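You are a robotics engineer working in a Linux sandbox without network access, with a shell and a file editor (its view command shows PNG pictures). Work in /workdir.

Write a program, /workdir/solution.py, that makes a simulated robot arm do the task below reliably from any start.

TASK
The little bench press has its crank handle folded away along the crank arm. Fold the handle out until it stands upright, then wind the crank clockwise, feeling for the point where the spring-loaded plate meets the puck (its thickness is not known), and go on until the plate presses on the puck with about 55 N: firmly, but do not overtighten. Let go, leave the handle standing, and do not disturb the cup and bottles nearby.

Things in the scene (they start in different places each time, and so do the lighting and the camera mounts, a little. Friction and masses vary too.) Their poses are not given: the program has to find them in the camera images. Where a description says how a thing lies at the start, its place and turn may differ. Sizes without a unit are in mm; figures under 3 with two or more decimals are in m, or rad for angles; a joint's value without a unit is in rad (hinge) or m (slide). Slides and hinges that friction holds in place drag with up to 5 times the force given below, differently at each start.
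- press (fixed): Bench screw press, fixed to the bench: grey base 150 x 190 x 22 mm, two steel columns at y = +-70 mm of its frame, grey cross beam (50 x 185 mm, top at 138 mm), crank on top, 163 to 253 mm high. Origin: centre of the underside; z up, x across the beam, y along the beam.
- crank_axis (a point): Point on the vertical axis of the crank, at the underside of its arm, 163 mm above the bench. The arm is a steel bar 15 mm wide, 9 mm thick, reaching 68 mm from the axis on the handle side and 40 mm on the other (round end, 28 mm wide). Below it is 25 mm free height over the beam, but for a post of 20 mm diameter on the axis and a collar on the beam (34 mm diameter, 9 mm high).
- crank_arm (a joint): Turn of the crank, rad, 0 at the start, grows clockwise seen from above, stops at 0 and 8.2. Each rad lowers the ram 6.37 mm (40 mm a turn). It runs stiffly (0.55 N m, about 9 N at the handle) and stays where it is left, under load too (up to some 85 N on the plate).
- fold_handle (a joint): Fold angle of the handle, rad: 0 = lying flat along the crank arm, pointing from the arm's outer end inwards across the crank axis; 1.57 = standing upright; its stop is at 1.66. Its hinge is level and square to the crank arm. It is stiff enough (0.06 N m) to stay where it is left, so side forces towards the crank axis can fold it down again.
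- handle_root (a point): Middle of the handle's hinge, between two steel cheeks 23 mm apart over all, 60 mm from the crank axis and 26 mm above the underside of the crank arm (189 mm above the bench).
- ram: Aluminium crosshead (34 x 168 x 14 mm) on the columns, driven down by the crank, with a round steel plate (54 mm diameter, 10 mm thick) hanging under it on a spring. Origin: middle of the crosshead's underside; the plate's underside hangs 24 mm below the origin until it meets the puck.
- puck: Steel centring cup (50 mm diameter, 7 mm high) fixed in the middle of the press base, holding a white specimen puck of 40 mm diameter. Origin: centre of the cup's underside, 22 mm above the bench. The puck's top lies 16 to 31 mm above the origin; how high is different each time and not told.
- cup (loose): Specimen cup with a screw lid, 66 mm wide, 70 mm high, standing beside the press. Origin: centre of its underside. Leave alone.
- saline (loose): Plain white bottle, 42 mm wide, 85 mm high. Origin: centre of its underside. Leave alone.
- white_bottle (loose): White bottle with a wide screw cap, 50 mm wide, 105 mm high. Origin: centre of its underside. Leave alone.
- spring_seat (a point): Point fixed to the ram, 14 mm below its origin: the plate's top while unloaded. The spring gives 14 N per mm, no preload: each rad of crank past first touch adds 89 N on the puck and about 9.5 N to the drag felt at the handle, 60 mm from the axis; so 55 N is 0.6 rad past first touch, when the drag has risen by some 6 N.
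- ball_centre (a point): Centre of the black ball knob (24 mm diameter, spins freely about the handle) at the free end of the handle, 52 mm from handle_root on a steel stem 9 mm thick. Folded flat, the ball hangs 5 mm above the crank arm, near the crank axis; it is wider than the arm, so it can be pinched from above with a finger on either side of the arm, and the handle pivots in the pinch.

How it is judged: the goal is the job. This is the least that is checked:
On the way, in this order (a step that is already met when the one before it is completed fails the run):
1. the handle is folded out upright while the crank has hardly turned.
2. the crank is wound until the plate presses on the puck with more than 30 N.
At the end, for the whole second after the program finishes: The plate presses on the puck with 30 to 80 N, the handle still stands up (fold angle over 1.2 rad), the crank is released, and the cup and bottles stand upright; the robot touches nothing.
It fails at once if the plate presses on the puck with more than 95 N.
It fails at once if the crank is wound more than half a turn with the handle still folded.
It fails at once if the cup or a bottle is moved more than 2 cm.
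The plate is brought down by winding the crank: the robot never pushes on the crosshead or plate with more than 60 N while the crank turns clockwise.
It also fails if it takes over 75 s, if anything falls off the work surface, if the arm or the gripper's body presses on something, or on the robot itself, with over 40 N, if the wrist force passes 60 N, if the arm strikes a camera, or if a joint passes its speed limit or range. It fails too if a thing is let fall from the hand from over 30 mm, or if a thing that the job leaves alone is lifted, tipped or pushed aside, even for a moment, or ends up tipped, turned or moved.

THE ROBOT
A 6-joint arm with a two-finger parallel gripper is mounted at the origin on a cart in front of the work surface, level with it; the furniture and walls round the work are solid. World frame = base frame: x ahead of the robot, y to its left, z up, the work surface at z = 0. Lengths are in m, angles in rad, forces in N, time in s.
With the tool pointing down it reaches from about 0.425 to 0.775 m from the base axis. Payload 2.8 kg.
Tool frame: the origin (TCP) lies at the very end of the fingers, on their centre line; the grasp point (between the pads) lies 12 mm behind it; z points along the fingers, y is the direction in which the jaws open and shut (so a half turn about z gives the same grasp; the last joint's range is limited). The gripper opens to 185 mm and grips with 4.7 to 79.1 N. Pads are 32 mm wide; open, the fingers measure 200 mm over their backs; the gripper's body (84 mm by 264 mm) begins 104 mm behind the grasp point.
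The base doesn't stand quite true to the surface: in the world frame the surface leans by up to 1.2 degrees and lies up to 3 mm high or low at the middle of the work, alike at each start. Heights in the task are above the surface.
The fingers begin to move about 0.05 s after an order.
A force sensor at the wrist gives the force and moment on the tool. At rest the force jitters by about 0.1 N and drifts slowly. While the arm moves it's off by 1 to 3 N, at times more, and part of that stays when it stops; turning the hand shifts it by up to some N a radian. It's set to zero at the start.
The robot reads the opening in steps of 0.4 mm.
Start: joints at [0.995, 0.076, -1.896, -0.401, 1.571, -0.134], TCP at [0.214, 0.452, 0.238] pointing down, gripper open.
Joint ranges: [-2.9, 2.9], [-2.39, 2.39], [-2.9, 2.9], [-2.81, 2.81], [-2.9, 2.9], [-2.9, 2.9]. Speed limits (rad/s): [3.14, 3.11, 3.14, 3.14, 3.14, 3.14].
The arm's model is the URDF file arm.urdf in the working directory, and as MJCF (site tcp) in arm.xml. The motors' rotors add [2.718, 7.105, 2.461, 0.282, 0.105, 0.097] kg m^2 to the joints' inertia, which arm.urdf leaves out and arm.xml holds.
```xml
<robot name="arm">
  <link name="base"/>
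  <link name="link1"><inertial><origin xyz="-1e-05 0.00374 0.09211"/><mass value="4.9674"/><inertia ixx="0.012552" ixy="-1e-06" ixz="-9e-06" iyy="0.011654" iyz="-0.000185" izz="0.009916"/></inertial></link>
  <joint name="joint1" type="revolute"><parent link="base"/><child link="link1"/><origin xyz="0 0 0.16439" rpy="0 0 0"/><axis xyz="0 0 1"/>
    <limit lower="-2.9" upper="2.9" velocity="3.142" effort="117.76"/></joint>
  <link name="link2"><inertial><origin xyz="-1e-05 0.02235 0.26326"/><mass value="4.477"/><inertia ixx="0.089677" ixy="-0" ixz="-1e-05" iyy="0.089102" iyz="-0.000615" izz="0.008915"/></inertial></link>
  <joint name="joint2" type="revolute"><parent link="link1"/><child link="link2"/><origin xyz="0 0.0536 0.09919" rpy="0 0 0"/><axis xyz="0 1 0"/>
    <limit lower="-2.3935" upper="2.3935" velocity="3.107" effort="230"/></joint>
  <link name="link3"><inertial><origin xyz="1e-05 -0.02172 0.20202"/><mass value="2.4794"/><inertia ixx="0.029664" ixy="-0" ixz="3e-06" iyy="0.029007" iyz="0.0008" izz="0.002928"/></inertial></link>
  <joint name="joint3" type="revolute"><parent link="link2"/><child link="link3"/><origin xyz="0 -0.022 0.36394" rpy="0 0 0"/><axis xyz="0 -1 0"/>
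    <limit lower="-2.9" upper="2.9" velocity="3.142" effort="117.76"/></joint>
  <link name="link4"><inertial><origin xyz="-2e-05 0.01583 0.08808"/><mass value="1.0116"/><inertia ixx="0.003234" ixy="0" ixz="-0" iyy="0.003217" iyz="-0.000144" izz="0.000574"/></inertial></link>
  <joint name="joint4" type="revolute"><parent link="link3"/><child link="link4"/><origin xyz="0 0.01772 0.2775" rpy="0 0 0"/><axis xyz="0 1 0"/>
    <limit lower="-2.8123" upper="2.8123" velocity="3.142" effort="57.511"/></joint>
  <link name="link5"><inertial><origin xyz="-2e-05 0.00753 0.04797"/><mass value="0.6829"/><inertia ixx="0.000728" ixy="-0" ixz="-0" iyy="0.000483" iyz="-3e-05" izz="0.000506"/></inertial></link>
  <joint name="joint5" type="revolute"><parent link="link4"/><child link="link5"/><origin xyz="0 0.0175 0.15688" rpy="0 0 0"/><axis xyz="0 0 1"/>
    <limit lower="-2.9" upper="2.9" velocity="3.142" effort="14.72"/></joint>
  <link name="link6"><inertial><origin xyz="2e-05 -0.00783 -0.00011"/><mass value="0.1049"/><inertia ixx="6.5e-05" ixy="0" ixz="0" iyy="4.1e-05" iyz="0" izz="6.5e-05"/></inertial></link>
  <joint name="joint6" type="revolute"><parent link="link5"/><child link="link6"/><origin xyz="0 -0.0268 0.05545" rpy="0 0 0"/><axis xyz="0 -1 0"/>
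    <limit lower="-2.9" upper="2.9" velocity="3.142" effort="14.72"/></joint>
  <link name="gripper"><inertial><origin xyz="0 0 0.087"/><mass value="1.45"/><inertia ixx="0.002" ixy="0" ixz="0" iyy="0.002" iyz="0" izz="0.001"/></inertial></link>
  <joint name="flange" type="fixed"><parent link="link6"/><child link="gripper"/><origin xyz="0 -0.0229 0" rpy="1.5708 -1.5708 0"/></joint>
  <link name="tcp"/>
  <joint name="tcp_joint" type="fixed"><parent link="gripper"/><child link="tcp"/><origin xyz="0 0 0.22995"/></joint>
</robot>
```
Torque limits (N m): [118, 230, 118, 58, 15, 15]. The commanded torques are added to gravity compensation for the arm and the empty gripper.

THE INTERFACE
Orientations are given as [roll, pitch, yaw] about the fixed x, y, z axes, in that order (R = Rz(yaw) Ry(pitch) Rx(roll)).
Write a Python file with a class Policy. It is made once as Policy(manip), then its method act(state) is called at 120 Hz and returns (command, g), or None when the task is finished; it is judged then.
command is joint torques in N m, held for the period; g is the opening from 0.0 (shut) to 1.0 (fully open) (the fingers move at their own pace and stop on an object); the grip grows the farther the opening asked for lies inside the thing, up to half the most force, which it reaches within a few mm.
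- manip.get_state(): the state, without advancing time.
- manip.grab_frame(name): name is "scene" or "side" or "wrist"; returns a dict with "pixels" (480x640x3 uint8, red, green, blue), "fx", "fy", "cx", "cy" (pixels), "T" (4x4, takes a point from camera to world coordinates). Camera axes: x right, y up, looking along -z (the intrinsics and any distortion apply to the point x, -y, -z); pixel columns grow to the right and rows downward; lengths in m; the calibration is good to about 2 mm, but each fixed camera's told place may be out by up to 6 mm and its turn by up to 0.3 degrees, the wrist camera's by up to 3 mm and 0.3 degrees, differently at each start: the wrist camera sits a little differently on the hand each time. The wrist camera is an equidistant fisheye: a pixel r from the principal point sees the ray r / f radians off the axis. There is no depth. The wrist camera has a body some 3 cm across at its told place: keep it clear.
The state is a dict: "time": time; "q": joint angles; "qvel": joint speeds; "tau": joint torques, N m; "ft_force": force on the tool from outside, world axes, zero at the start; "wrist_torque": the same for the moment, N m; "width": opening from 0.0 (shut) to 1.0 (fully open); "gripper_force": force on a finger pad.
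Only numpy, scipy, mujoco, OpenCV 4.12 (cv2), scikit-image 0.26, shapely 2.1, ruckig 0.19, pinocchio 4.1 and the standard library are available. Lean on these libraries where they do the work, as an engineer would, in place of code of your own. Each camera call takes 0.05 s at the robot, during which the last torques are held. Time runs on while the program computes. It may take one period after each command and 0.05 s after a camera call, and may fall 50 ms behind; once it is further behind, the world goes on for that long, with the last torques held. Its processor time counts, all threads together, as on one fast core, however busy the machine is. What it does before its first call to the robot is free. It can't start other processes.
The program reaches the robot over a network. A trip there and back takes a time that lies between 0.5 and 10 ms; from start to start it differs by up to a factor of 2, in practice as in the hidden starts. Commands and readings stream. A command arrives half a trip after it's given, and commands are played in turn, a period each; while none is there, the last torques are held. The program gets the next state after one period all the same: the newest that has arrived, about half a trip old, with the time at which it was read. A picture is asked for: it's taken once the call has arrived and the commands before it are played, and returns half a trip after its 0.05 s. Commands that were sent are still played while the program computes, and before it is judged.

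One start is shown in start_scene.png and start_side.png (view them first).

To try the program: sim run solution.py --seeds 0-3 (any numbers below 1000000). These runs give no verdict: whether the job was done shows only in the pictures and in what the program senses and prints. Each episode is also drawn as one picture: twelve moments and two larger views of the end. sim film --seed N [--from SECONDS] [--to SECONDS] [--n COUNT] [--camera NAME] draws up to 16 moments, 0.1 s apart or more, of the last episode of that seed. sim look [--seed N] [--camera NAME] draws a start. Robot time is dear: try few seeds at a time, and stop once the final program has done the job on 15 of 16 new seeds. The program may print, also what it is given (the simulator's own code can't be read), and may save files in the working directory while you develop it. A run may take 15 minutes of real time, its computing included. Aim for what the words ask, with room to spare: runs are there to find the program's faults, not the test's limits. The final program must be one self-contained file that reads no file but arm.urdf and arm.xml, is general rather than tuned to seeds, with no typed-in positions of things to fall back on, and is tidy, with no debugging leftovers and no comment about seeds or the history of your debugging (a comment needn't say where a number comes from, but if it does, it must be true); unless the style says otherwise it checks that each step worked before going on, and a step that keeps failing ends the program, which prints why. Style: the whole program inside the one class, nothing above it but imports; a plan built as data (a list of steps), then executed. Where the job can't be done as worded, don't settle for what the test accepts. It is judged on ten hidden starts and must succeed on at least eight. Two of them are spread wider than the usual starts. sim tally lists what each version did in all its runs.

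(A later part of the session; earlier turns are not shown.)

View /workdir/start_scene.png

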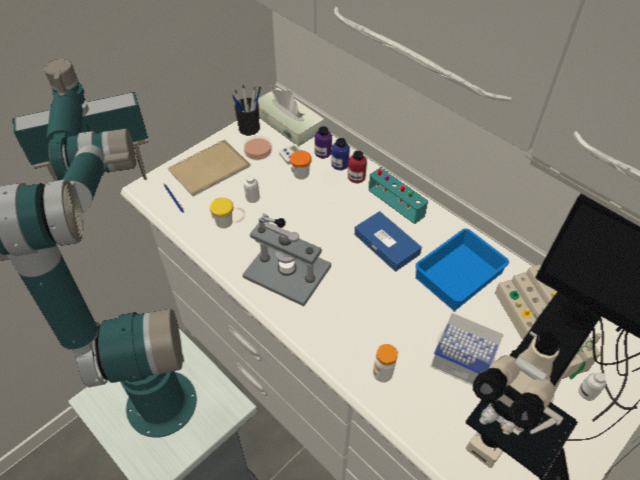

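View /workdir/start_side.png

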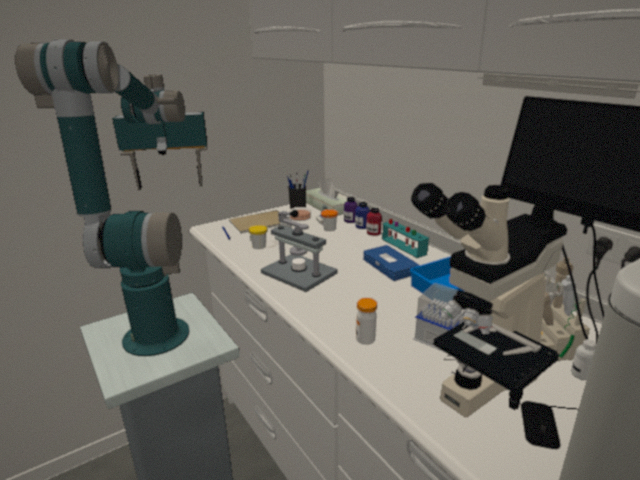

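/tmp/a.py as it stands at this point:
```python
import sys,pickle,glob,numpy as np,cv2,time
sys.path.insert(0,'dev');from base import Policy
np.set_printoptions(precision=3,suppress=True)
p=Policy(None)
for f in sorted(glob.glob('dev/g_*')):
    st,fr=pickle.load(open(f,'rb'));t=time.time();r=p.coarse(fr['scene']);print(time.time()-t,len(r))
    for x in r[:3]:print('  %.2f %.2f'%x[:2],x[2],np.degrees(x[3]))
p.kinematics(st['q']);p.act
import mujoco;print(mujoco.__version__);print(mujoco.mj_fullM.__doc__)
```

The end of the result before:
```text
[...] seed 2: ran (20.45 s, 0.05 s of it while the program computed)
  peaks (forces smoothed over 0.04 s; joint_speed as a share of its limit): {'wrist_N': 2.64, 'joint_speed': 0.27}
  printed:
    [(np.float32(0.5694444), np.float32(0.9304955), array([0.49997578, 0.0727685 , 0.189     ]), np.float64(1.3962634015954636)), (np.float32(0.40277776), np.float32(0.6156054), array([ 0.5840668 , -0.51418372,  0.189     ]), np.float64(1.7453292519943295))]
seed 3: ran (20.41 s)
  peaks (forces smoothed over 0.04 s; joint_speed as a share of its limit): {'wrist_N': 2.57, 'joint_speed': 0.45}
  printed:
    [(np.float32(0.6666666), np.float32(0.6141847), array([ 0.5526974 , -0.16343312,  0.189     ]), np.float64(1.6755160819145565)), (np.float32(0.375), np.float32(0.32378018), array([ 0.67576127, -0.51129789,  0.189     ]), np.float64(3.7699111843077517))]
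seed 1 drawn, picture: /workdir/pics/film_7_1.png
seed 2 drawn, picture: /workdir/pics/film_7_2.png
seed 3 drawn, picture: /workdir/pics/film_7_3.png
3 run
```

```bash
cd /workdir; python -c "import matplotlib" ; cat > dev/plot.py <<'E'
import numpy as np,cv2
COL=[(0,0,220),(0,150,0),(220,0,0),(0,160,220),(200,0,200),(150,150,0)]
def panel(x,Y,title,w=640,h=240):
    Y=np.asarray(Y).reshape(len(x),-1);im=np.full((h,w,3),255,'u1')
    lo,hi=np.nanmin(Y),np.nanmax(Y);hi+=1e-9
    X=lambda v:45+(v-x.min())/(np.ptp(x)+1e-9)*(w-50);Z=lambda v:h-18-(v-lo)/(hi-lo)*(h-36)
    def ticks(a,b,n):
        s=10**np.floor(np.log10((b-a)/n));s*=min(k for k in(1,2,5,10) if k*s>=(b-a)/n);return np.arange(np.ceil(a/s),b/s)*s
    for t in ticks(lo,hi,8):
        cv2.line(im,(45,int(Z(t))),(w,int(Z(t))),(225,)*3);cv2.putText(im,'%g'%t,(2,int(Z(t))+4),0,.38,(0,0,0))
    for t in ticks(x.min(),x.max()+1e-9,12):
        cv2.line(im,(int(X(t)),15),(int(X(t)),h-18),(225,)*3);cv2.putText(im,'%g'%t,(int(X(t))-6,h-4),0,.38,(0,0,0))
    for k in range(Y.shape[1]):cv2.polylines(im,[np.c_[X(x),Z(Y[:,k])].astype('i4')],False,COL[k%6],1,cv2.LINE_AA)
    cv2.putText(im,title,(50,12),0,.45,(0,0,0));return im
E
cat > /tmp/a.py <<'E'
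import sys,pickle,glob,numpy as np,cv2
sys.path.insert(0,'dev');from plot import panel
cols=[];ims=[]
for f in sorted(glob.glob('dev/e_*')):
    L,fr=pickle.load(open(f,'rb'));t=L[:,0]
    ims.append(np.vstack([x['pixels'][...,::-1] for x in fr[1:]]))
    cols.append(np.vstack([panel(t,(L[:,44:47]-L[:,47:50]).clip(-.004,.004)*1e3,'err mm'),panel(t,(L[:,2:8]-L[:,14:20]).clip(-.02,.02)*1e3,'qerr'),panel(t,L[:,38:41],'F'),panel(t,L[:,26:32],'tau'),panel(t,L[:,8:14].clip(-.2,.2),'qd'),panel(t,L[:,41:44],'M')]))
cv2.imwrite('/tmp/m.png',np.hstack(cols));cv2.imwrite('/tmp/n.png',np.hstack(ims))
E
python /tmp/a.py
```

View /tmp/m.png

View /tmp/n.png

```text
Traceback (most recent call last):
  File "<string>", line 1, in <module>
    import matplotlib
ModuleNotFoundError: No module named 'matplotlib'
```

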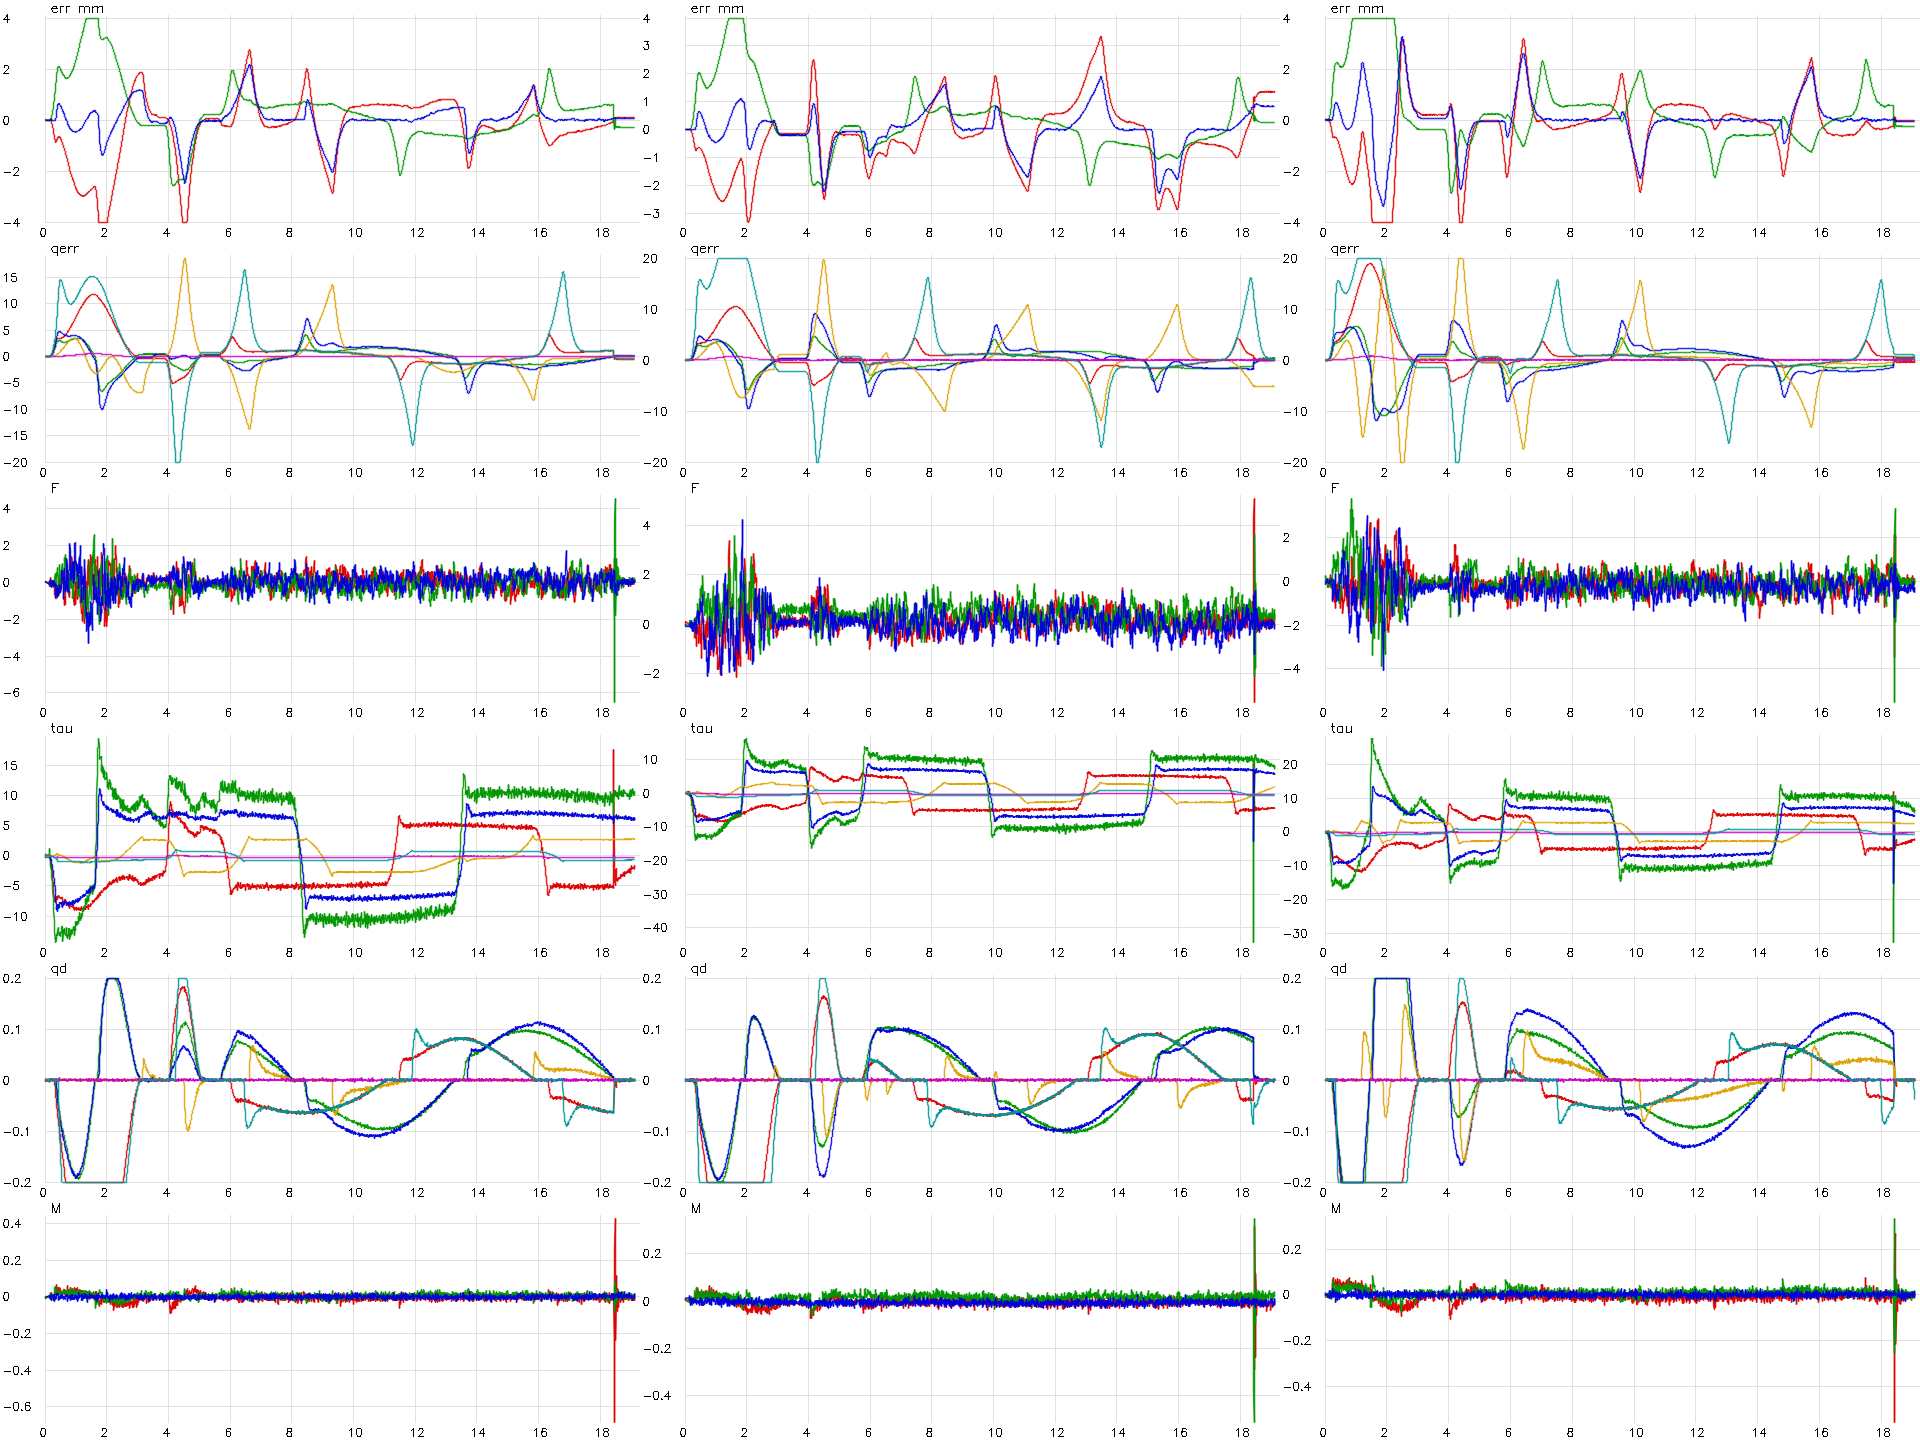

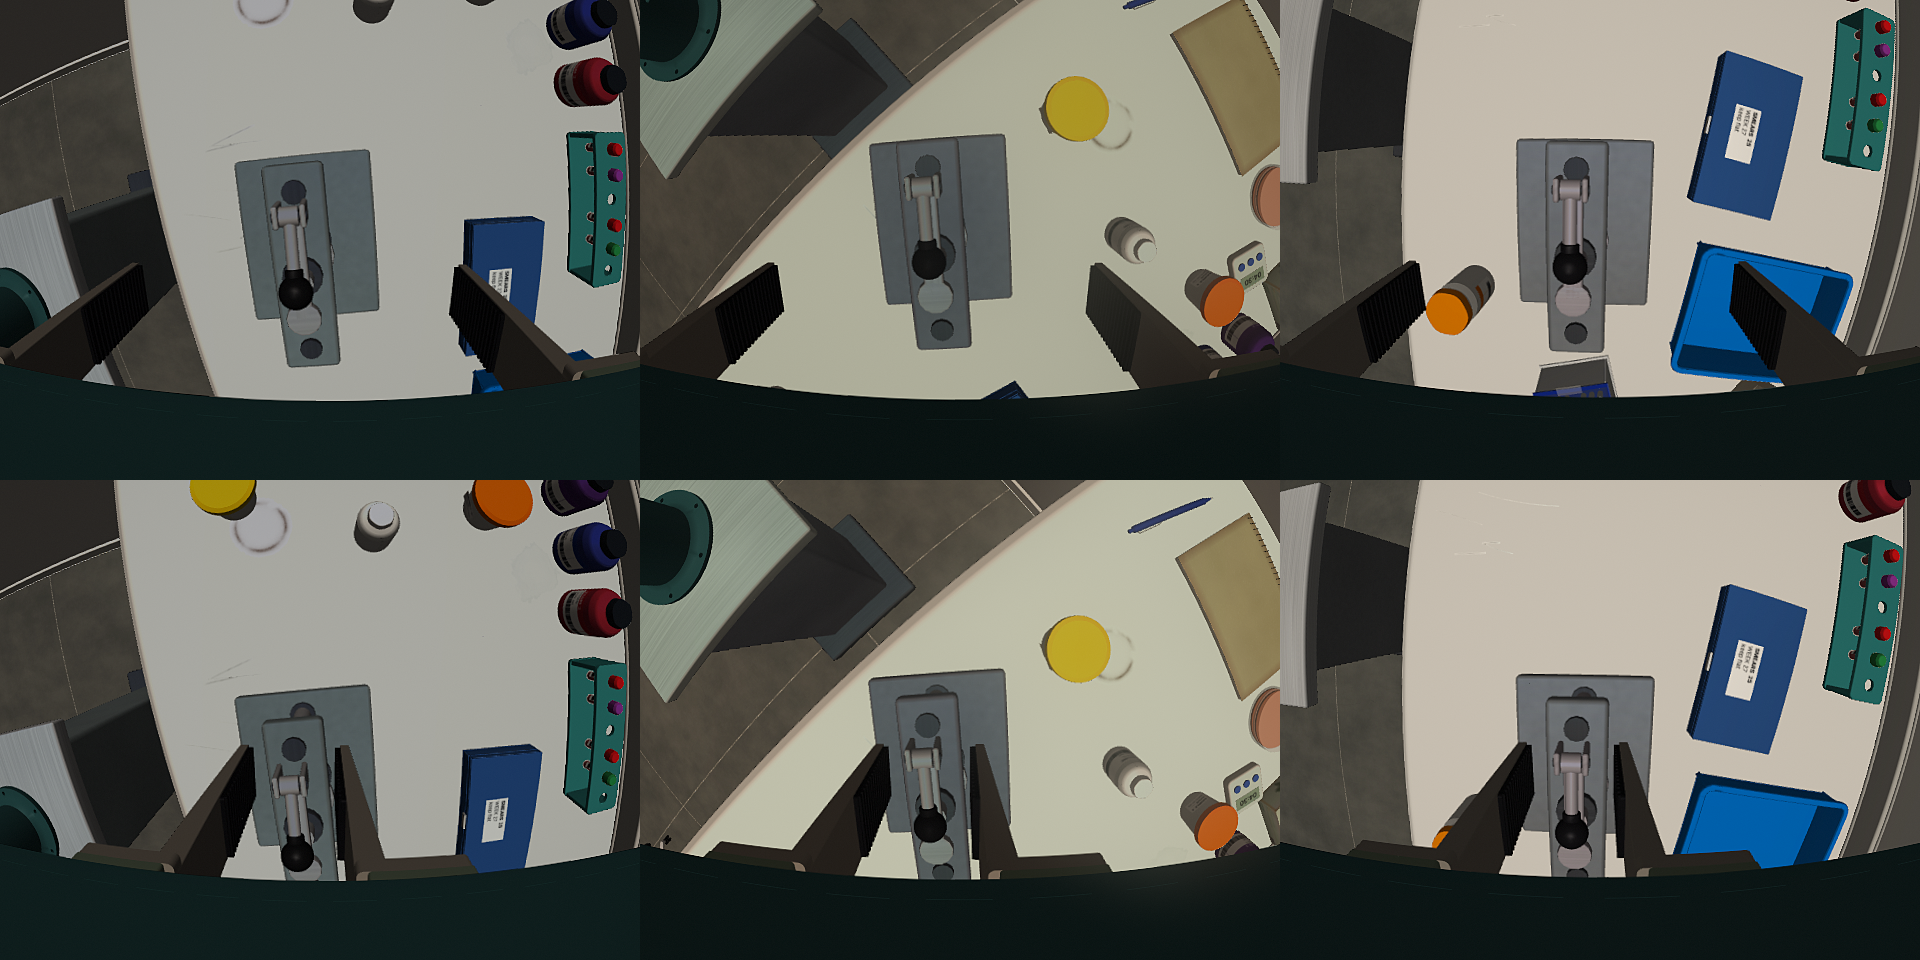

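```bash
cd /workdir; cat > solution.py <<'E'
import cv2
import mujoco
import numpy as np
from scipy import ndimage
from scipy.optimize import least_squares
from scipy.spatial.transform import Rotation


class Policy:
    """Folds out the handle of the bench press and winds the plate onto the puck.

    The hand pinches the ball knob from above and carries it, without turning, along the
    fold arc and then round the crank circle. First touch shows as a knee in the drag.

    The press frame used here has its origin under the crank axis, z up, and x along the
    beam towards the handle's hinge. Units are m, rad, N and s.
    """

    DT = 1 / 120
    TRIES = 3
    TIME_LIMIT = 72.0

    # The press.
    BASE = (0.095, 0.075, 0.022)        # half length, half width, height of the top
    BEAM = (0.0925, 0.025, 0.138)
    CRANK_RADIUS = 0.060
    HINGE_HEIGHT = 0.189
    STEM = 0.052
    BALL_RADIUS = 0.012
    UPRIGHT = np.pi / 2
    CRANK_STOP = 8.2
    DRAG_PER_RAD = 9.5
    LOAD_PER_RAD = 89.0
    TARGET_LOAD = 55.0

    # The robot.
    OPENING = 0.185
    PAD_DEPTH = 0.012
    CRUISE_HEIGHT = 0.240               # over the folded crank, wrist under the wall cupboards
    JOINT_FRICTION = np.array([4.4, 9.0, 6.0, 2.4, 0.7, 0.65])
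    TORQUE_LIMIT = np.array([60.0, 90.0, 60.0, 30.0, 14.0, 8.0])
    KP, KD, KI = 450.0, 36.0, 1800.0    # per unit of inertia

    # The motions.
    FOLD_SPEED = 0.5
    WIND_SPEED = 0.4
    FOLD_SQUEEZE = 0.002                # how far inside the ball the jaws are told to go
    WIND_SQUEEZE = 0.010

    def __init__(self, manip):
        self.manip = manip
        self.model = mujoco.MjModel.from_xml_path("arm.xml")
        self.data = mujoco.MjData(self.model)

        # Each step: its name, its routine, and the step to go back to if it fails.
        self.plan = [
            ("find the press", self.find_press, "find the press"),
            ("measure the press", self.measure_press, "find the press"),
            ("sight the ball", self.sight_ball, "sight the ball"),
            ("pinch the ball", self.pinch_ball, "sight the ball"),
            ("fold the handle out", self.fold_handle, "sight the ball"),
            ("wind the crank", self.wind_crank, "sight the ball"),
            ("let go", self.let_go, "let go"),
            ("check the handle", self.check_handle, "sight the ball"),
        ]
        self.routine = self.execute()

        self.origin = self.axes = None  # pose of the press
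        self.false_finds = []
        self.crank = self.fold = 0.0
        self.drag_log = []              # (crank angle, drag) while winding steadily
        self.touch = None               # crank angle at first touch

        self.opening = self.OPENING
        self.force_zero = np.zeros(3)
        self.force = np.zeros(3)
        self.q_ref = None
        self.qd_ref, self.qdd_ref, self.qd_slow, self.integral = np.zeros((4, 6))

    def act(self, state):
        self.state = state
        self.pos, self.rot, self.jac = self.kinematics(state["q"])
        self.force += 0.2 * (state["ft_force"] - self.force_zero - self.force)
        if self.q_ref is None:
            self.q_ref = np.array(state["q"])
            self.goal, self.goal_rot = self.pos.copy(), self.rot.copy()
        try:
            next(self.routine)
        except StopIteration:
            return None
        return self.servo(), self.opening / self.OPENING

    def execute(self):
        """Runs the plan. A step yields once a period and returns None or why it failed."""
        names = [name for name, _, _ in self.plan]
        failures = dict.fromkeys(names, 0)
        index = 0
        while index < len(self.plan):
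            name, step, fallback = self.plan[index]
            fault = yield from step()
            if fault is None:
                index += 1
                continue
            failures[name] += 1
            print(f"Could not {name}: {fault}.")
            yield from self.open_hand()
            if failures[name] >= self.TRIES or self.state["time"] > self.TIME_LIMIT:
                print(f"Giving up: '{name}' failed {failures[name]} time(s).")
                return
            index = names.index(fallback)
        print(f"Done: touch at {self.touch:.2f} rad, about {self.load():.0f} N on the puck, "
              f"handle at {self.fold:.2f} rad.")

    # ------------------------------------------------------------------ steps

    def find_press(self):
        """Finds the press roughly in the two fixed cameras."""
        yield from self.wait(0.1)
        frames = [self.picture("scene"), self.picture("side")]
        balls = [ball for ball in self.dark_spots(frames[0], 5.0)
                 if all(np.linalg.norm(ball[:2] - p[:2]) > 0.03 for p in self.false_finds)]
        if not self.match_outline(frames, balls):
            return "nothing in the pictures has its outline"

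    def measure_press(self):
        """Goes over the press and fits its pose to the edges in a wrist picture."""
        rough = self.origin.copy()
        yield from self.move(np.r_[rough[:2], self.CRUISE_HEIGHT], self.hand_rotation())
        yield from self.wait(0.4)
        frame = self.picture("wrist")
        balls = [ball for ball in self.dark_spots(frame, 18.0)
                 if np.linalg.norm(ball[:2] - rough[:2]) < 0.06]
        if not (self.match_outline([frame], balls) and self.fit_press(frame)):
            self.false_finds.append(rough)
            return "its edges do not fit the picture from above"

    def sight_ball(self):
        """Finds the ball again if the handle or the crank has been moved."""
        if self.fold == 0.0:
            return None
        spot = self.ball() + [0, 0, 0.02]
        yield from self.move(np.r_[spot[:2], min(spot[2], self.CRUISE_HEIGHT)])
        yield from self.wait(0.4)
        if not self.fit_handle(self.picture("wrist")):
            return "it is not in view"

    def pinch_ball(self):
        """Straddles the ball and closes gently, giving way to the jaw that touches first."""
        rotation = self.hand_rotation()
        spot = self.ball() + self.PAD_DEPTH * rotation[:, 2]
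        yield from self.move(np.r_[spot[:2], self.goal[2]], rotation)
        self.opening = 0.044
        yield from self.wait_for_jaws()
        yield from self.tare()
        if not (yield from self.move(spot, speed=0.05, force_limit=12.0)):
            yield from self.move(self.goal + [0, 0, 0.015])
            return "the fingers met something on the way down"
        yield from self.tare()
        self.opening = 0.034
        shut = 2 * self.BALL_RADIUS - self.FOLD_SQUEEZE
        for _ in self.wait(2.0):
            self.opening = max(shut, self.opening - 0.009 * self.DT)
            self.goal = self.goal + self.give_way(rotation[:, 1])
            yield
        if not self.holding():
            return f"the jaws closed to {1000 * self.width():.0f} mm"

    def fold_handle(self):
        """Carries the ball along the hinge's arc until the handle stands upright."""
        offset = self.goal - self.ball()
        outward, forward = self.crank_directions(self.crank)
        for self.fold in self.ramp(self.fold, self.UPRIGHT, self.FOLD_SPEED):
            along_stem = np.sin(self.fold) * self.axes[:, 2] - np.cos(self.fold) * outward
            offset += self.give_way(along_stem) + self.give_way(forward)
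            self.goal = self.ball() + offset
            yield
            if np.linalg.norm(self.force) > 30.0:
                return "it resists too much"
            if not self.holding():
                return "the ball slipped out"
        yield from self.wait(0.2)

    def wind_crank(self):
        """Winds clockwise, watching the drag, until the spring is loaded as asked."""
        self.opening = 2 * self.BALL_RADIUS - self.WIND_SQUEEZE
        yield from self.wait(0.4)
        offset = self.goal - self.ball()
        lead = start = self.crank
        speed, tick = 0.0, 0
        while self.touch is None or self.load() < self.TARGET_LOAD:
            cruise = self.WIND_SPEED
            if self.touch is not None:
                cruise = min(cruise, 0.05 + 0.04 * (self.TARGET_LOAD - self.load()))
            speed = min(cruise, speed + 0.5 * self.DT)
            lead += speed * self.DT
            offset += self.give_way(self.axes[:, 2])
            self.goal = self.ball(lead) + offset
            yield

            outward, forward = self.crank_directions(lead)
            arm = self.pos - offset - self.origin
            self.crank = lead + np.arctan2(arm @ forward, arm @ outward)
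            if self.crank > start + 0.25 and cruise == self.WIND_SPEED:
                _, forward = self.crank_directions(self.crank)
                drag = (self.force_zero - self.state["ft_force"]) @ forward
                self.drag_log.append((self.crank, drag))
                tick += 1
                if tick % 4 == 0:
                    self.touch = self.find_knee()
            if np.linalg.norm(self.force) > 55.0:
                return "it resists too much"
            if not self.holding():
                return "the ball slipped out"
            if self.crank > self.CRANK_STOP - 0.1:
                return "no touch was felt before the end of its travel"
            if self.state["time"] > self.TIME_LIMIT:
                return "the time is up"

    def let_go(self):
        """Takes the strain off the handle and opens the hand."""
        yield from self.open_hand()
        if self.width() < 0.08 or np.linalg.norm(self.force) > 6.0:
            return "the hand is not free"

    def check_handle(self):
        """Draws the open hand back and looks whether the handle still stands."""
        yield from self.move(self.goal - 0.05 * self.goal_rot[:, 0])
        yield from self.wait(0.4)
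        if not self.fit_handle(self.picture("wrist")):
            return "the ball is not in view"
        if self.fold < 1.35:
            return f"it has folded back to {self.fold:.2f} rad"

    # ------------------------------------------------------------------ the press

    def crank_directions(self, crank):
        """Unit vectors out along the crank arm and clockwise across it."""
        c, s = np.cos(crank), np.sin(crank)
        return self.axes @ [c, -s, 0], self.axes @ [-s, -c, 0]

    def ball(self, crank=None, fold=None):
        """Centre of the ball, at the present angles unless others are given."""
        crank = self.crank if crank is None else crank
        fold = self.fold if fold is None else fold
        outward, _ = self.crank_directions(crank)
        return (self.origin + (self.CRANK_RADIUS - self.STEM * np.cos(fold)) * outward
                + (self.HINGE_HEIGHT + self.STEM * np.sin(fold)) * self.axes[:, 2])

    def hand_rotation(self):
        """Hand down, jaws along the hinge; of the two ways, the one that twists the wrist less."""
        outward, _ = self.crank_directions(self.crank)
        if outward[:2] @ self.origin[:2] < 0:
            outward = -outward
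        down = -self.axes[:, 2]
        return np.column_stack([outward, np.cross(down, outward), down])

    def load(self):
        return self.LOAD_PER_RAD * (self.crank - self.touch)

    def find_knee(self):
        """Crank angle from which the drag has been rising at the spring's rate, or None."""
        angle, drag = np.array(self.drag_log[-720:]).T
        knees = np.arange(angle[0] + 0.4, angle[-1], 0.01)[-120:]
        if len(knees) == 0:
            return None
        rest = drag - self.DRAG_PER_RAD * np.maximum(angle - knees[:, None], 0)
        knee = knees[rest.var(axis=1).argmin()]
        return knee if angle[-1] - knee > 0.3 else None

    # ------------------------------------------------------------------ vision

    def picture(self, camera):
        frame = dict(self.manip.grab_frame(camera), fisheye=camera == "wrist")
        rgb = cv2.GaussianBlur(frame["pixels"].astype(np.float32), (0, 0), 0.7)
        rgb /= np.percentile(rgb[::4, ::4].reshape(-1, 3), 90, axis=0)      # the bench is white
        red, green, blue = cv2.split(rgb)
        value = cv2.max(cv2.max(red, green), blue)
        plain = cv2.min(cv2.min(red, green), blue) > 0.7 * value
        frame.update(value=value, grey=plain & (value > 0.2) & (value < 0.78),
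                     white=plain & (value >= 0.78))
        return frame

    @staticmethod
    def project(frame, points):
        """Pixel (column, row) of world points."""
        local = (points - frame["T"][:3, 3]) @ frame["T"][:3, :3] * [1, -1, -1]
        side, depth = local[..., :2], local[..., 2:]
        if frame["fisheye"]:
            radius = np.linalg.norm(side, axis=-1, keepdims=True) + 1e-12
            side = side / radius * np.arctan2(radius, depth)
        else:
            side = side / depth
        return side * [frame["fx"], frame["fy"]] + [frame["cx"], frame["cy"]]

    @staticmethod
    def rays(frame, pixels):
        """Unit rays, in the world, through pixels."""
        side = (pixels - [frame["cx"], frame["cy"]]) / [frame["fx"], frame["fy"]]
        radius = np.linalg.norm(side, axis=-1, keepdims=True) + 1e-12
        angle = radius if frame["fisheye"] else np.arctan(radius)
        local = np.concatenate([side / radius * np.sin(angle), np.cos(angle)], axis=-1)
        return local * [1, -1, -1] @ frame["T"][:3, :3].T

    @staticmethod
    def rectangle(size, grow, count):
        """Points on a level rectangle (its corners left out) and their outward normals."""
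        a, b, z = size[0] + grow, size[1] + grow, size[2]
        t, one = np.linspace(-0.85, 0.85, count), np.ones(count)
        points = np.c_[np.r_[t, t, one, -one] * a, np.r_[one, -one, t, t] * b, np.tile(z * one, 4)]
        return points, np.repeat([[0, 1, 0], [0, -1, 0], [1, 0, 0], [-1, 0, 0]], count, axis=0)

    def dark_spots(self, frame, radius, height=HINGE_HEIGHT):
        """Where a ball at this height would be, for each dark blob of this radius in pixels."""
        level = np.log(frame["value"] + 0.1)
        blob = (cv2.GaussianBlur(level, (0, 0), 1.2 * radius)
                - cv2.GaussianBlur(level, (0, 0), 0.4 * radius))
        peaks = (blob == cv2.dilate(blob, np.ones((7, 7)))) & (blob > 0.15) & (frame["value"] < 0.3)
        rays = self.rays(frame, np.argwhere(peaks)[:, ::-1])
        eye = frame["T"][:3, 3]
        spots = eye + rays * (height - eye[2]) / rays[:, 2:]
        reach = np.linalg.norm(spots[:, :2], axis=1)
        return spots[(spots[:, 0] > 0.25) & (reach > 0.3) & (reach < 0.8)]

    def match_outline(self, frames, balls):
        """Sets the press's pose to the ball and turn that best show grey parts on white bench."""
        inside = np.r_[self.rectangle(self.BASE, -0.007, 7)[0], self.rectangle(self.BEAM, -0.007, 5)[0]]
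        outside = self.rectangle(self.BASE[:2] + (0.011,), 0.014, 9)[0]
        folded = np.array([self.CRANK_RADIUS - self.STEM, 0, self.HINGE_HEIGHT])
        turns = Rotation.from_euler("z", np.arange(0, 360, 4)[:, None], degrees=True).as_matrix()
        inside, outside = [(p - folded) @ turns.transpose(0, 2, 1) for p in (inside, outside)]

        def share(frame, kind, points):
            pixels = np.rint(self.project(frame, points)).astype(int)
            return frame[kind][pixels[..., 1].clip(0, 479), pixels[..., 0].clip(0, 639)].mean(axis=1)

        self.score = 0.0
        for ball in balls:
            grey = share(frames[0], "grey", ball + inside)
            if grey.max() < 0.6:
                continue
            score = np.mean([share(f, "grey", ball + inside) ** 2 * share(f, "white", ball + outside)
                             for f in frames], axis=0)
            if score.max() > self.score:
                self.score = score.max()
                self.axes = turns[score.argmax()]
                self.origin = ball - self.axes @ folded
        return self.score > 0.15

    def find_edges(self, frame, points, normals, reach):
        """Looks along each normal for a step from dark to bright, within reach pixels.

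        Returns the pixel found, the normal in the picture, and the step's strength.
        """
        pixels = self.project(frame, points)
        across = self.project(frame, points + 1e-3 * normals) - pixels
        across /= np.linalg.norm(across, axis=1, keepdims=True)
        steps = np.arange(-reach, reach + 0.1, 0.25)
        line = pixels[:, None] + steps[:, None] * across[:, None]
        profile = ndimage.map_coordinates(frame["value"], [line[..., 1], line[..., 0]], order=1,
                                          mode="nearest")
        slope = ndimage.gaussian_filter1d(profile, 2.5, axis=1, order=1, mode="nearest") * 4
        return pixels + steps[slope.argmax(axis=1), None] * across, across, slope.max(axis=1)

    def fit_ball(self, frame, centre):
        """Refines the ball's centre from its outline; None if no such outline is there."""
        turn = np.linspace(0, 2 * np.pi, 48, endpoint=False)
        eye = frame["T"][:3, 3]
        for reach in (8, 4, 3):
            view = (centre - eye) / np.linalg.norm(centre - eye)
            first = np.cross(view, frame["T"][:3, 1])
            first /= np.linalg.norm(first)
            normals = np.outer(np.cos(turn), first) + np.outer(np.sin(turn), np.cross(view, first))
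            found, _, strength = self.find_edges(frame, centre + self.BALL_RADIUS * normals, normals, reach)
            rays = self.rays(frame, found[strength > 0.02])
            if len(rays) < 24:
                return None
            fit = least_squares(
                lambda c: 1000 * (np.linalg.norm(np.cross(rays, c - eye), axis=1) - self.BALL_RADIUS),
                centre, loss="cauchy", f_scale=0.3, x_scale=0.001, max_nfev=15)
            centre = fit.x
        return centre if np.sum(np.abs(fit.fun) < 0.6) >= 26 else None

    def fit_press(self, frame):
        """Refines the press's pose from the edges of base and beam and from the folded ball."""
        folded = np.array([self.CRANK_RADIUS - self.STEM, 0, self.HINGE_HEIGHT])
        ball = self.fit_ball(frame, self.origin + self.axes @ folded)
        if ball is None:
            return False
        ball_pixel = self.project(frame, ball)
        points, normals = [np.concatenate(parts) for parts in zip(
            self.rectangle(self.BASE, 0.0, 24), self.rectangle(self.BEAM, 0.0, 10))]

        def fit_from(origin, axes):
            for reach in (16, 7, 3):
                found, across, strength = self.find_edges(
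                    frame, origin + points @ axes.T, normals @ axes.T, reach)
                clear = strength > 0.08     # only edges that stand against the bench

                def residuals(x):
                    turned = Rotation.from_rotvec(x[3:]).as_matrix() @ axes
                    seen = self.project(frame, origin + x[:3] + np.r_[points[clear], [folded]] @ turned.T)
                    return np.r_[np.sum((seen[:-1] - found[clear]) * across[clear], axis=1),
                                 np.tile(seen[-1] - ball_pixel, 4), turned[:2, 2] / 0.02]

                fit = least_squares(residuals, np.zeros(6), loss="soft_l1" if reach > 7 else "cauchy",
                                    f_scale=reach / 5, x_scale=0.01, max_nfev=12)
                origin, axes = origin + fit.x[:3], Rotation.from_rotvec(fit.x[3:]).as_matrix() @ axes
            good = np.sum(np.abs(fit.fun[:-10]) < 1.0)
            return np.arccos(axes[2, 2]), good, origin, axes

        # The ball lies off the axis towards the hinge: the wrong way round needs a false lean.
        flipped = self.axes * [-1, -1, 1]
        fits = [fit_from(self.origin, self.axes),
                fit_from(self.origin + (self.axes - flipped) @ folded, flipped)]
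        self.fits = fits
        fits = [f for f in fits if f[0] < np.radians(2.5) and f[1] >= 50 and abs(f[2][2]) < 0.02]
        if fits:
            _, _, self.origin, self.axes = min(fits, key=lambda f: f[0])
        return bool(fits)

    def fit_handle(self, frame):
        """Updates the crank and fold angles from the ball's place in a wrist picture."""
        expected = self.ball()
        radius = frame["fx"] * self.BALL_RADIUS / np.linalg.norm(expected - frame["T"][:3, 3])
        spots = self.dark_spots(frame, radius, expected[2])
        for spot in sorted(spots, key=lambda s: np.linalg.norm(s - expected))[:4]:
            centre = self.fit_ball(frame, spot)
            if centre is None:
                continue
            pixel = self.project(frame, centre)

            def residuals(x):
                ball = self.ball(*x)
                return np.r_[self.project(frame, ball) - pixel, 200 * (ball - centre), 3 * (x[0] - self.crank)]

            fit = least_squares(residuals, [self.crank, self.fold])
            if np.linalg.norm(fit.fun) < 6.0:
                self.crank, self.fold = max(fit.x[0], 0.0), max(fit.x[1], 0.0)
                return True
        return False

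    # ------------------------------------------------------------------ motion

    def wait(self, seconds):
        for _ in range(round(seconds / self.DT)):
            yield

    def ramp(self, start, end, speed, shortest=0.4):
        """One value a period on a smooth way from start to end at this mean speed."""
        count = round(max(abs(end - start) / speed, shortest) / self.DT)
        u = np.arange(1, count + 1) / count
        return start + (end - start) * u ** 2 * (3 - 2 * u)

    def move(self, target, rotation=None, speed=0.2, force_limit=25.0):
        """Moves in a straight line. Stops and returns False if the hand meets something."""
        start, start_rot = self.goal, self.goal_rot
        turn = np.zeros(3) if rotation is None else Rotation.from_matrix(rotation @ start_rot.T).as_rotvec()
        seconds = max(np.linalg.norm(target - start) / speed, np.linalg.norm(turn) / 0.7, 0.6)
        for s in self.ramp(0.0, 1.0, 1 / seconds):
            self.goal = start + s * (target - start)
            self.goal_rot = Rotation.from_rotvec(s * turn).as_matrix() @ start_rot
            yield
            if np.linalg.norm(self.force) > force_limit:
                return False
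        return True

    def give_way(self, direction):
        """This period's step along a direction that eases the force felt along it."""
        push = self.force @ direction
        return direction * np.clip(push - np.clip(push, -1.5, 1.5), -12.0, 12.0) * 0.0008 * self.DT

    def tare(self):
        yield from self.wait(0.15)
        readings = []
        for _ in self.wait(0.25):
            readings.append(self.state["ft_force"])
            yield
        self.force_zero = np.mean(readings, axis=0)

    def width(self):
        return self.state["width"] * self.OPENING

    def holding(self):
        return abs(self.width() - 2 * self.BALL_RADIUS) < 0.004 and self.state["gripper_force"] > 2.0

    def wait_for_jaws(self):
        for _ in self.wait(3.0):
            if abs(self.width() - self.opening) < 0.002:
                break
            yield

    def open_hand(self):
        """Eases off whatever the hand pushes against, then opens it."""
        for _ in self.wait(1.5):
            if np.linalg.norm(self.force) < 3.0:
                break
            self.goal = self.goal + sum(self.give_way(axis) for axis in np.eye(3))
            yield
        self.opening = self.OPENING
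        yield from self.wait_for_jaws()

    def kinematics(self, q):
        """Position, rotation and Jacobian of the tool."""
        self.data.qpos[:] = q
        mujoco.mj_kinematics(self.model, self.data)
        mujoco.mj_comPos(self.model, self.data)
        jac = np.zeros((6, 6))
        mujoco.mj_jacSite(self.model, self.data, jac[:3], jac[3:], 0)
        return self.data.site_xpos[0].copy(), self.data.site_xmat[0].reshape(3, 3).copy(), jac

    def servo(self):
        """Joint torques that follow the goal pose: PID with inertia and friction fed forward."""
        q = self.q_ref.copy()
        for _ in range(2):
            pos, rot, jac = self.kinematics(q)
            error = np.r_[self.goal - pos, Rotation.from_matrix(self.goal_rot @ rot.T).as_rotvec()]
            q += np.linalg.solve(jac, error)
        q = self.q_ref + np.clip(q - self.q_ref, -2.0 * self.DT, 2.0 * self.DT)
        qd = (q - self.q_ref) / self.DT
        self.qdd_ref += 0.3 * ((qd - self.qd_ref) / self.DT - self.qdd_ref)
        self.qd_slow += 0.3 * (qd - self.qd_slow)
        self.q_ref, self.qd_ref = q, qd

        inertia = np.zeros((6, 6))
        mujoco.mj_makeM(self.model, self.data)
        mujoco.mj_fullM(self.model, self.data, inertia)
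        error = q - 2 * self.DT * qd - self.state["q"]      # the readings lag the commands
        self.integral += self.KI * self.DT * inertia @ error
        self.integral = np.clip(self.integral, -0.7 * self.TORQUE_LIMIT, 0.7 * self.TORQUE_LIMIT)
        torque = (inertia @ (self.qdd_ref + self.KP * error + self.KD * (qd - self.state["qvel"]))
                  + self.integral + self.JOINT_FRICTION * np.tanh(self.qd_slow / 0.003))
        return np.clip(torque, -self.TORQUE_LIMIT, self.TORQUE_LIMIT)
E
cat > dev/vis.py <<'E'
import sys,pickle,glob,numpy as np,cv2,time
sys.path.insert(0,'.');from solution import Policy
np.set_printoptions(precision=4,suppress=True)
class M:
    def grab_frame(s,n):return s.fr[n]
m=M()
for f in sorted(glob.glob('dev/g_*')):
    m.fr=pickle.load(open(f,'rb'))[1];p=Policy(m);t=time.process_time()
    list(p.find_press());print(p.score,p.origin,np.degrees(np.arctan2(p.axes[1,0],p.axes[0,0])),time.process_time()-t)
ims=[]
for f in sorted(glob.glob('dev/e_*')):
    fr=pickle.load(open(f,'rb'))[1];m.fr={'wrist':fr[1]};p=Policy(m);t=time.process_time()
    F=p.picture('wrist');b=p.dark_spots(F,18.);print(len(b),p.match_outline([F],b),p.score,p.origin,np.degrees(np.arctan2(p.axes[1,0],p.axes[0,0])))
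    print(p.fit_press(F),time.process_time()-t)
    for l,g,o,a in p.fits:print('   ',np.degrees(l),g,o,np.degrees(a[:2,2]),np.degrees(np.arctan2(a[1,0],a[0,0])))
    print('   ball',p.ball(),p.fit_ball(F,p.ball()))
    im=cv2.resize((F['pixels']*1.4).clip(0,255).astype('u1'),None,fx=3,fy=3,interpolation=2)
    P=np.r_[p.rectangle(p.BASE,0,20)[0],p.rectangle(p.BEAM,0,20)[0],[[.06,0,.189],[.008,0,.189],[-.026,0,.172],[.07,0,.14],[-.07,0,.14]]]
    for u in p.project(F,p.origin+P@p.axes.T):cv2.circle(im,tuple(((u+.5)*3-.5).round().astype(int)),2,(255,0,0),-1)
    ims.append(im[360:1140,620:1220])
cv2.imwrite('/tmp/m.png',np.hstack(ims)[...,::-1])
E
python dev/vis.py
```

View /tmp/m.png

```text
0.4611002604166667 [0.4535 0.1108 0.    ] 144.0 0.1444874989999998
0.48974609375 [ 0.5514 -0.1734  0.    ] 96.00000000000001 0.14599449500000006
0.5742730034722222 [0.4991 0.0648 0.    ] 84.0 0.15824877299999995
0.30305386766975306 [0.4276 0.6095 0.    ] 160.0 0.1788782750000002
27 True 0.8522376543209875 [0.4942 0.0399 0.    ] 84.0
True 0.4777593739999997
    0.6551159724868947 114 [ 0.498   0.0446 -0.0014] [-0.4003  0.5186] 85.31733925757355
    3.2429933812526 104 [ 0.4978  0.0436 -0.0046] [-0.0866  3.2401] -94.6470177215221
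   ball [0.4974 0.0543 0.1876] None
17 True 0.8888888888888888 [0.4507 0.1043 0.    ] 140.0
True 0.4546830399999999
    0.7517566463760613 115 [ 0.4525  0.1035 -0.0019] [-0.4558  0.5978] 143.9058785801216
    0.8199933638879255 116 [ 0.4526  0.1034 -0.0021] [-0.422  0.703] -36.10142928138653
   ball [0.4446 0.1102 0.187 ] [0.4451 0.1096 0.1903]
21 True 0.8888888888888888 [ 0.5502 -0.1725  0.    ] 92.0
False 0.2349127710000003
Traceback (most recent call last):
  File "/workdir/dev/vis.py", line 15, in <module>
    for l,g,o,a in p.fits:print('   ',np.degrees(l),g,o,np.degrees(a[:2,2]),np.degrees(np.arctan2(a[1,0],a[0,0])))
                   ^^^^^^
AttributeError: 'Policy' object has no attribute 'fits'
```

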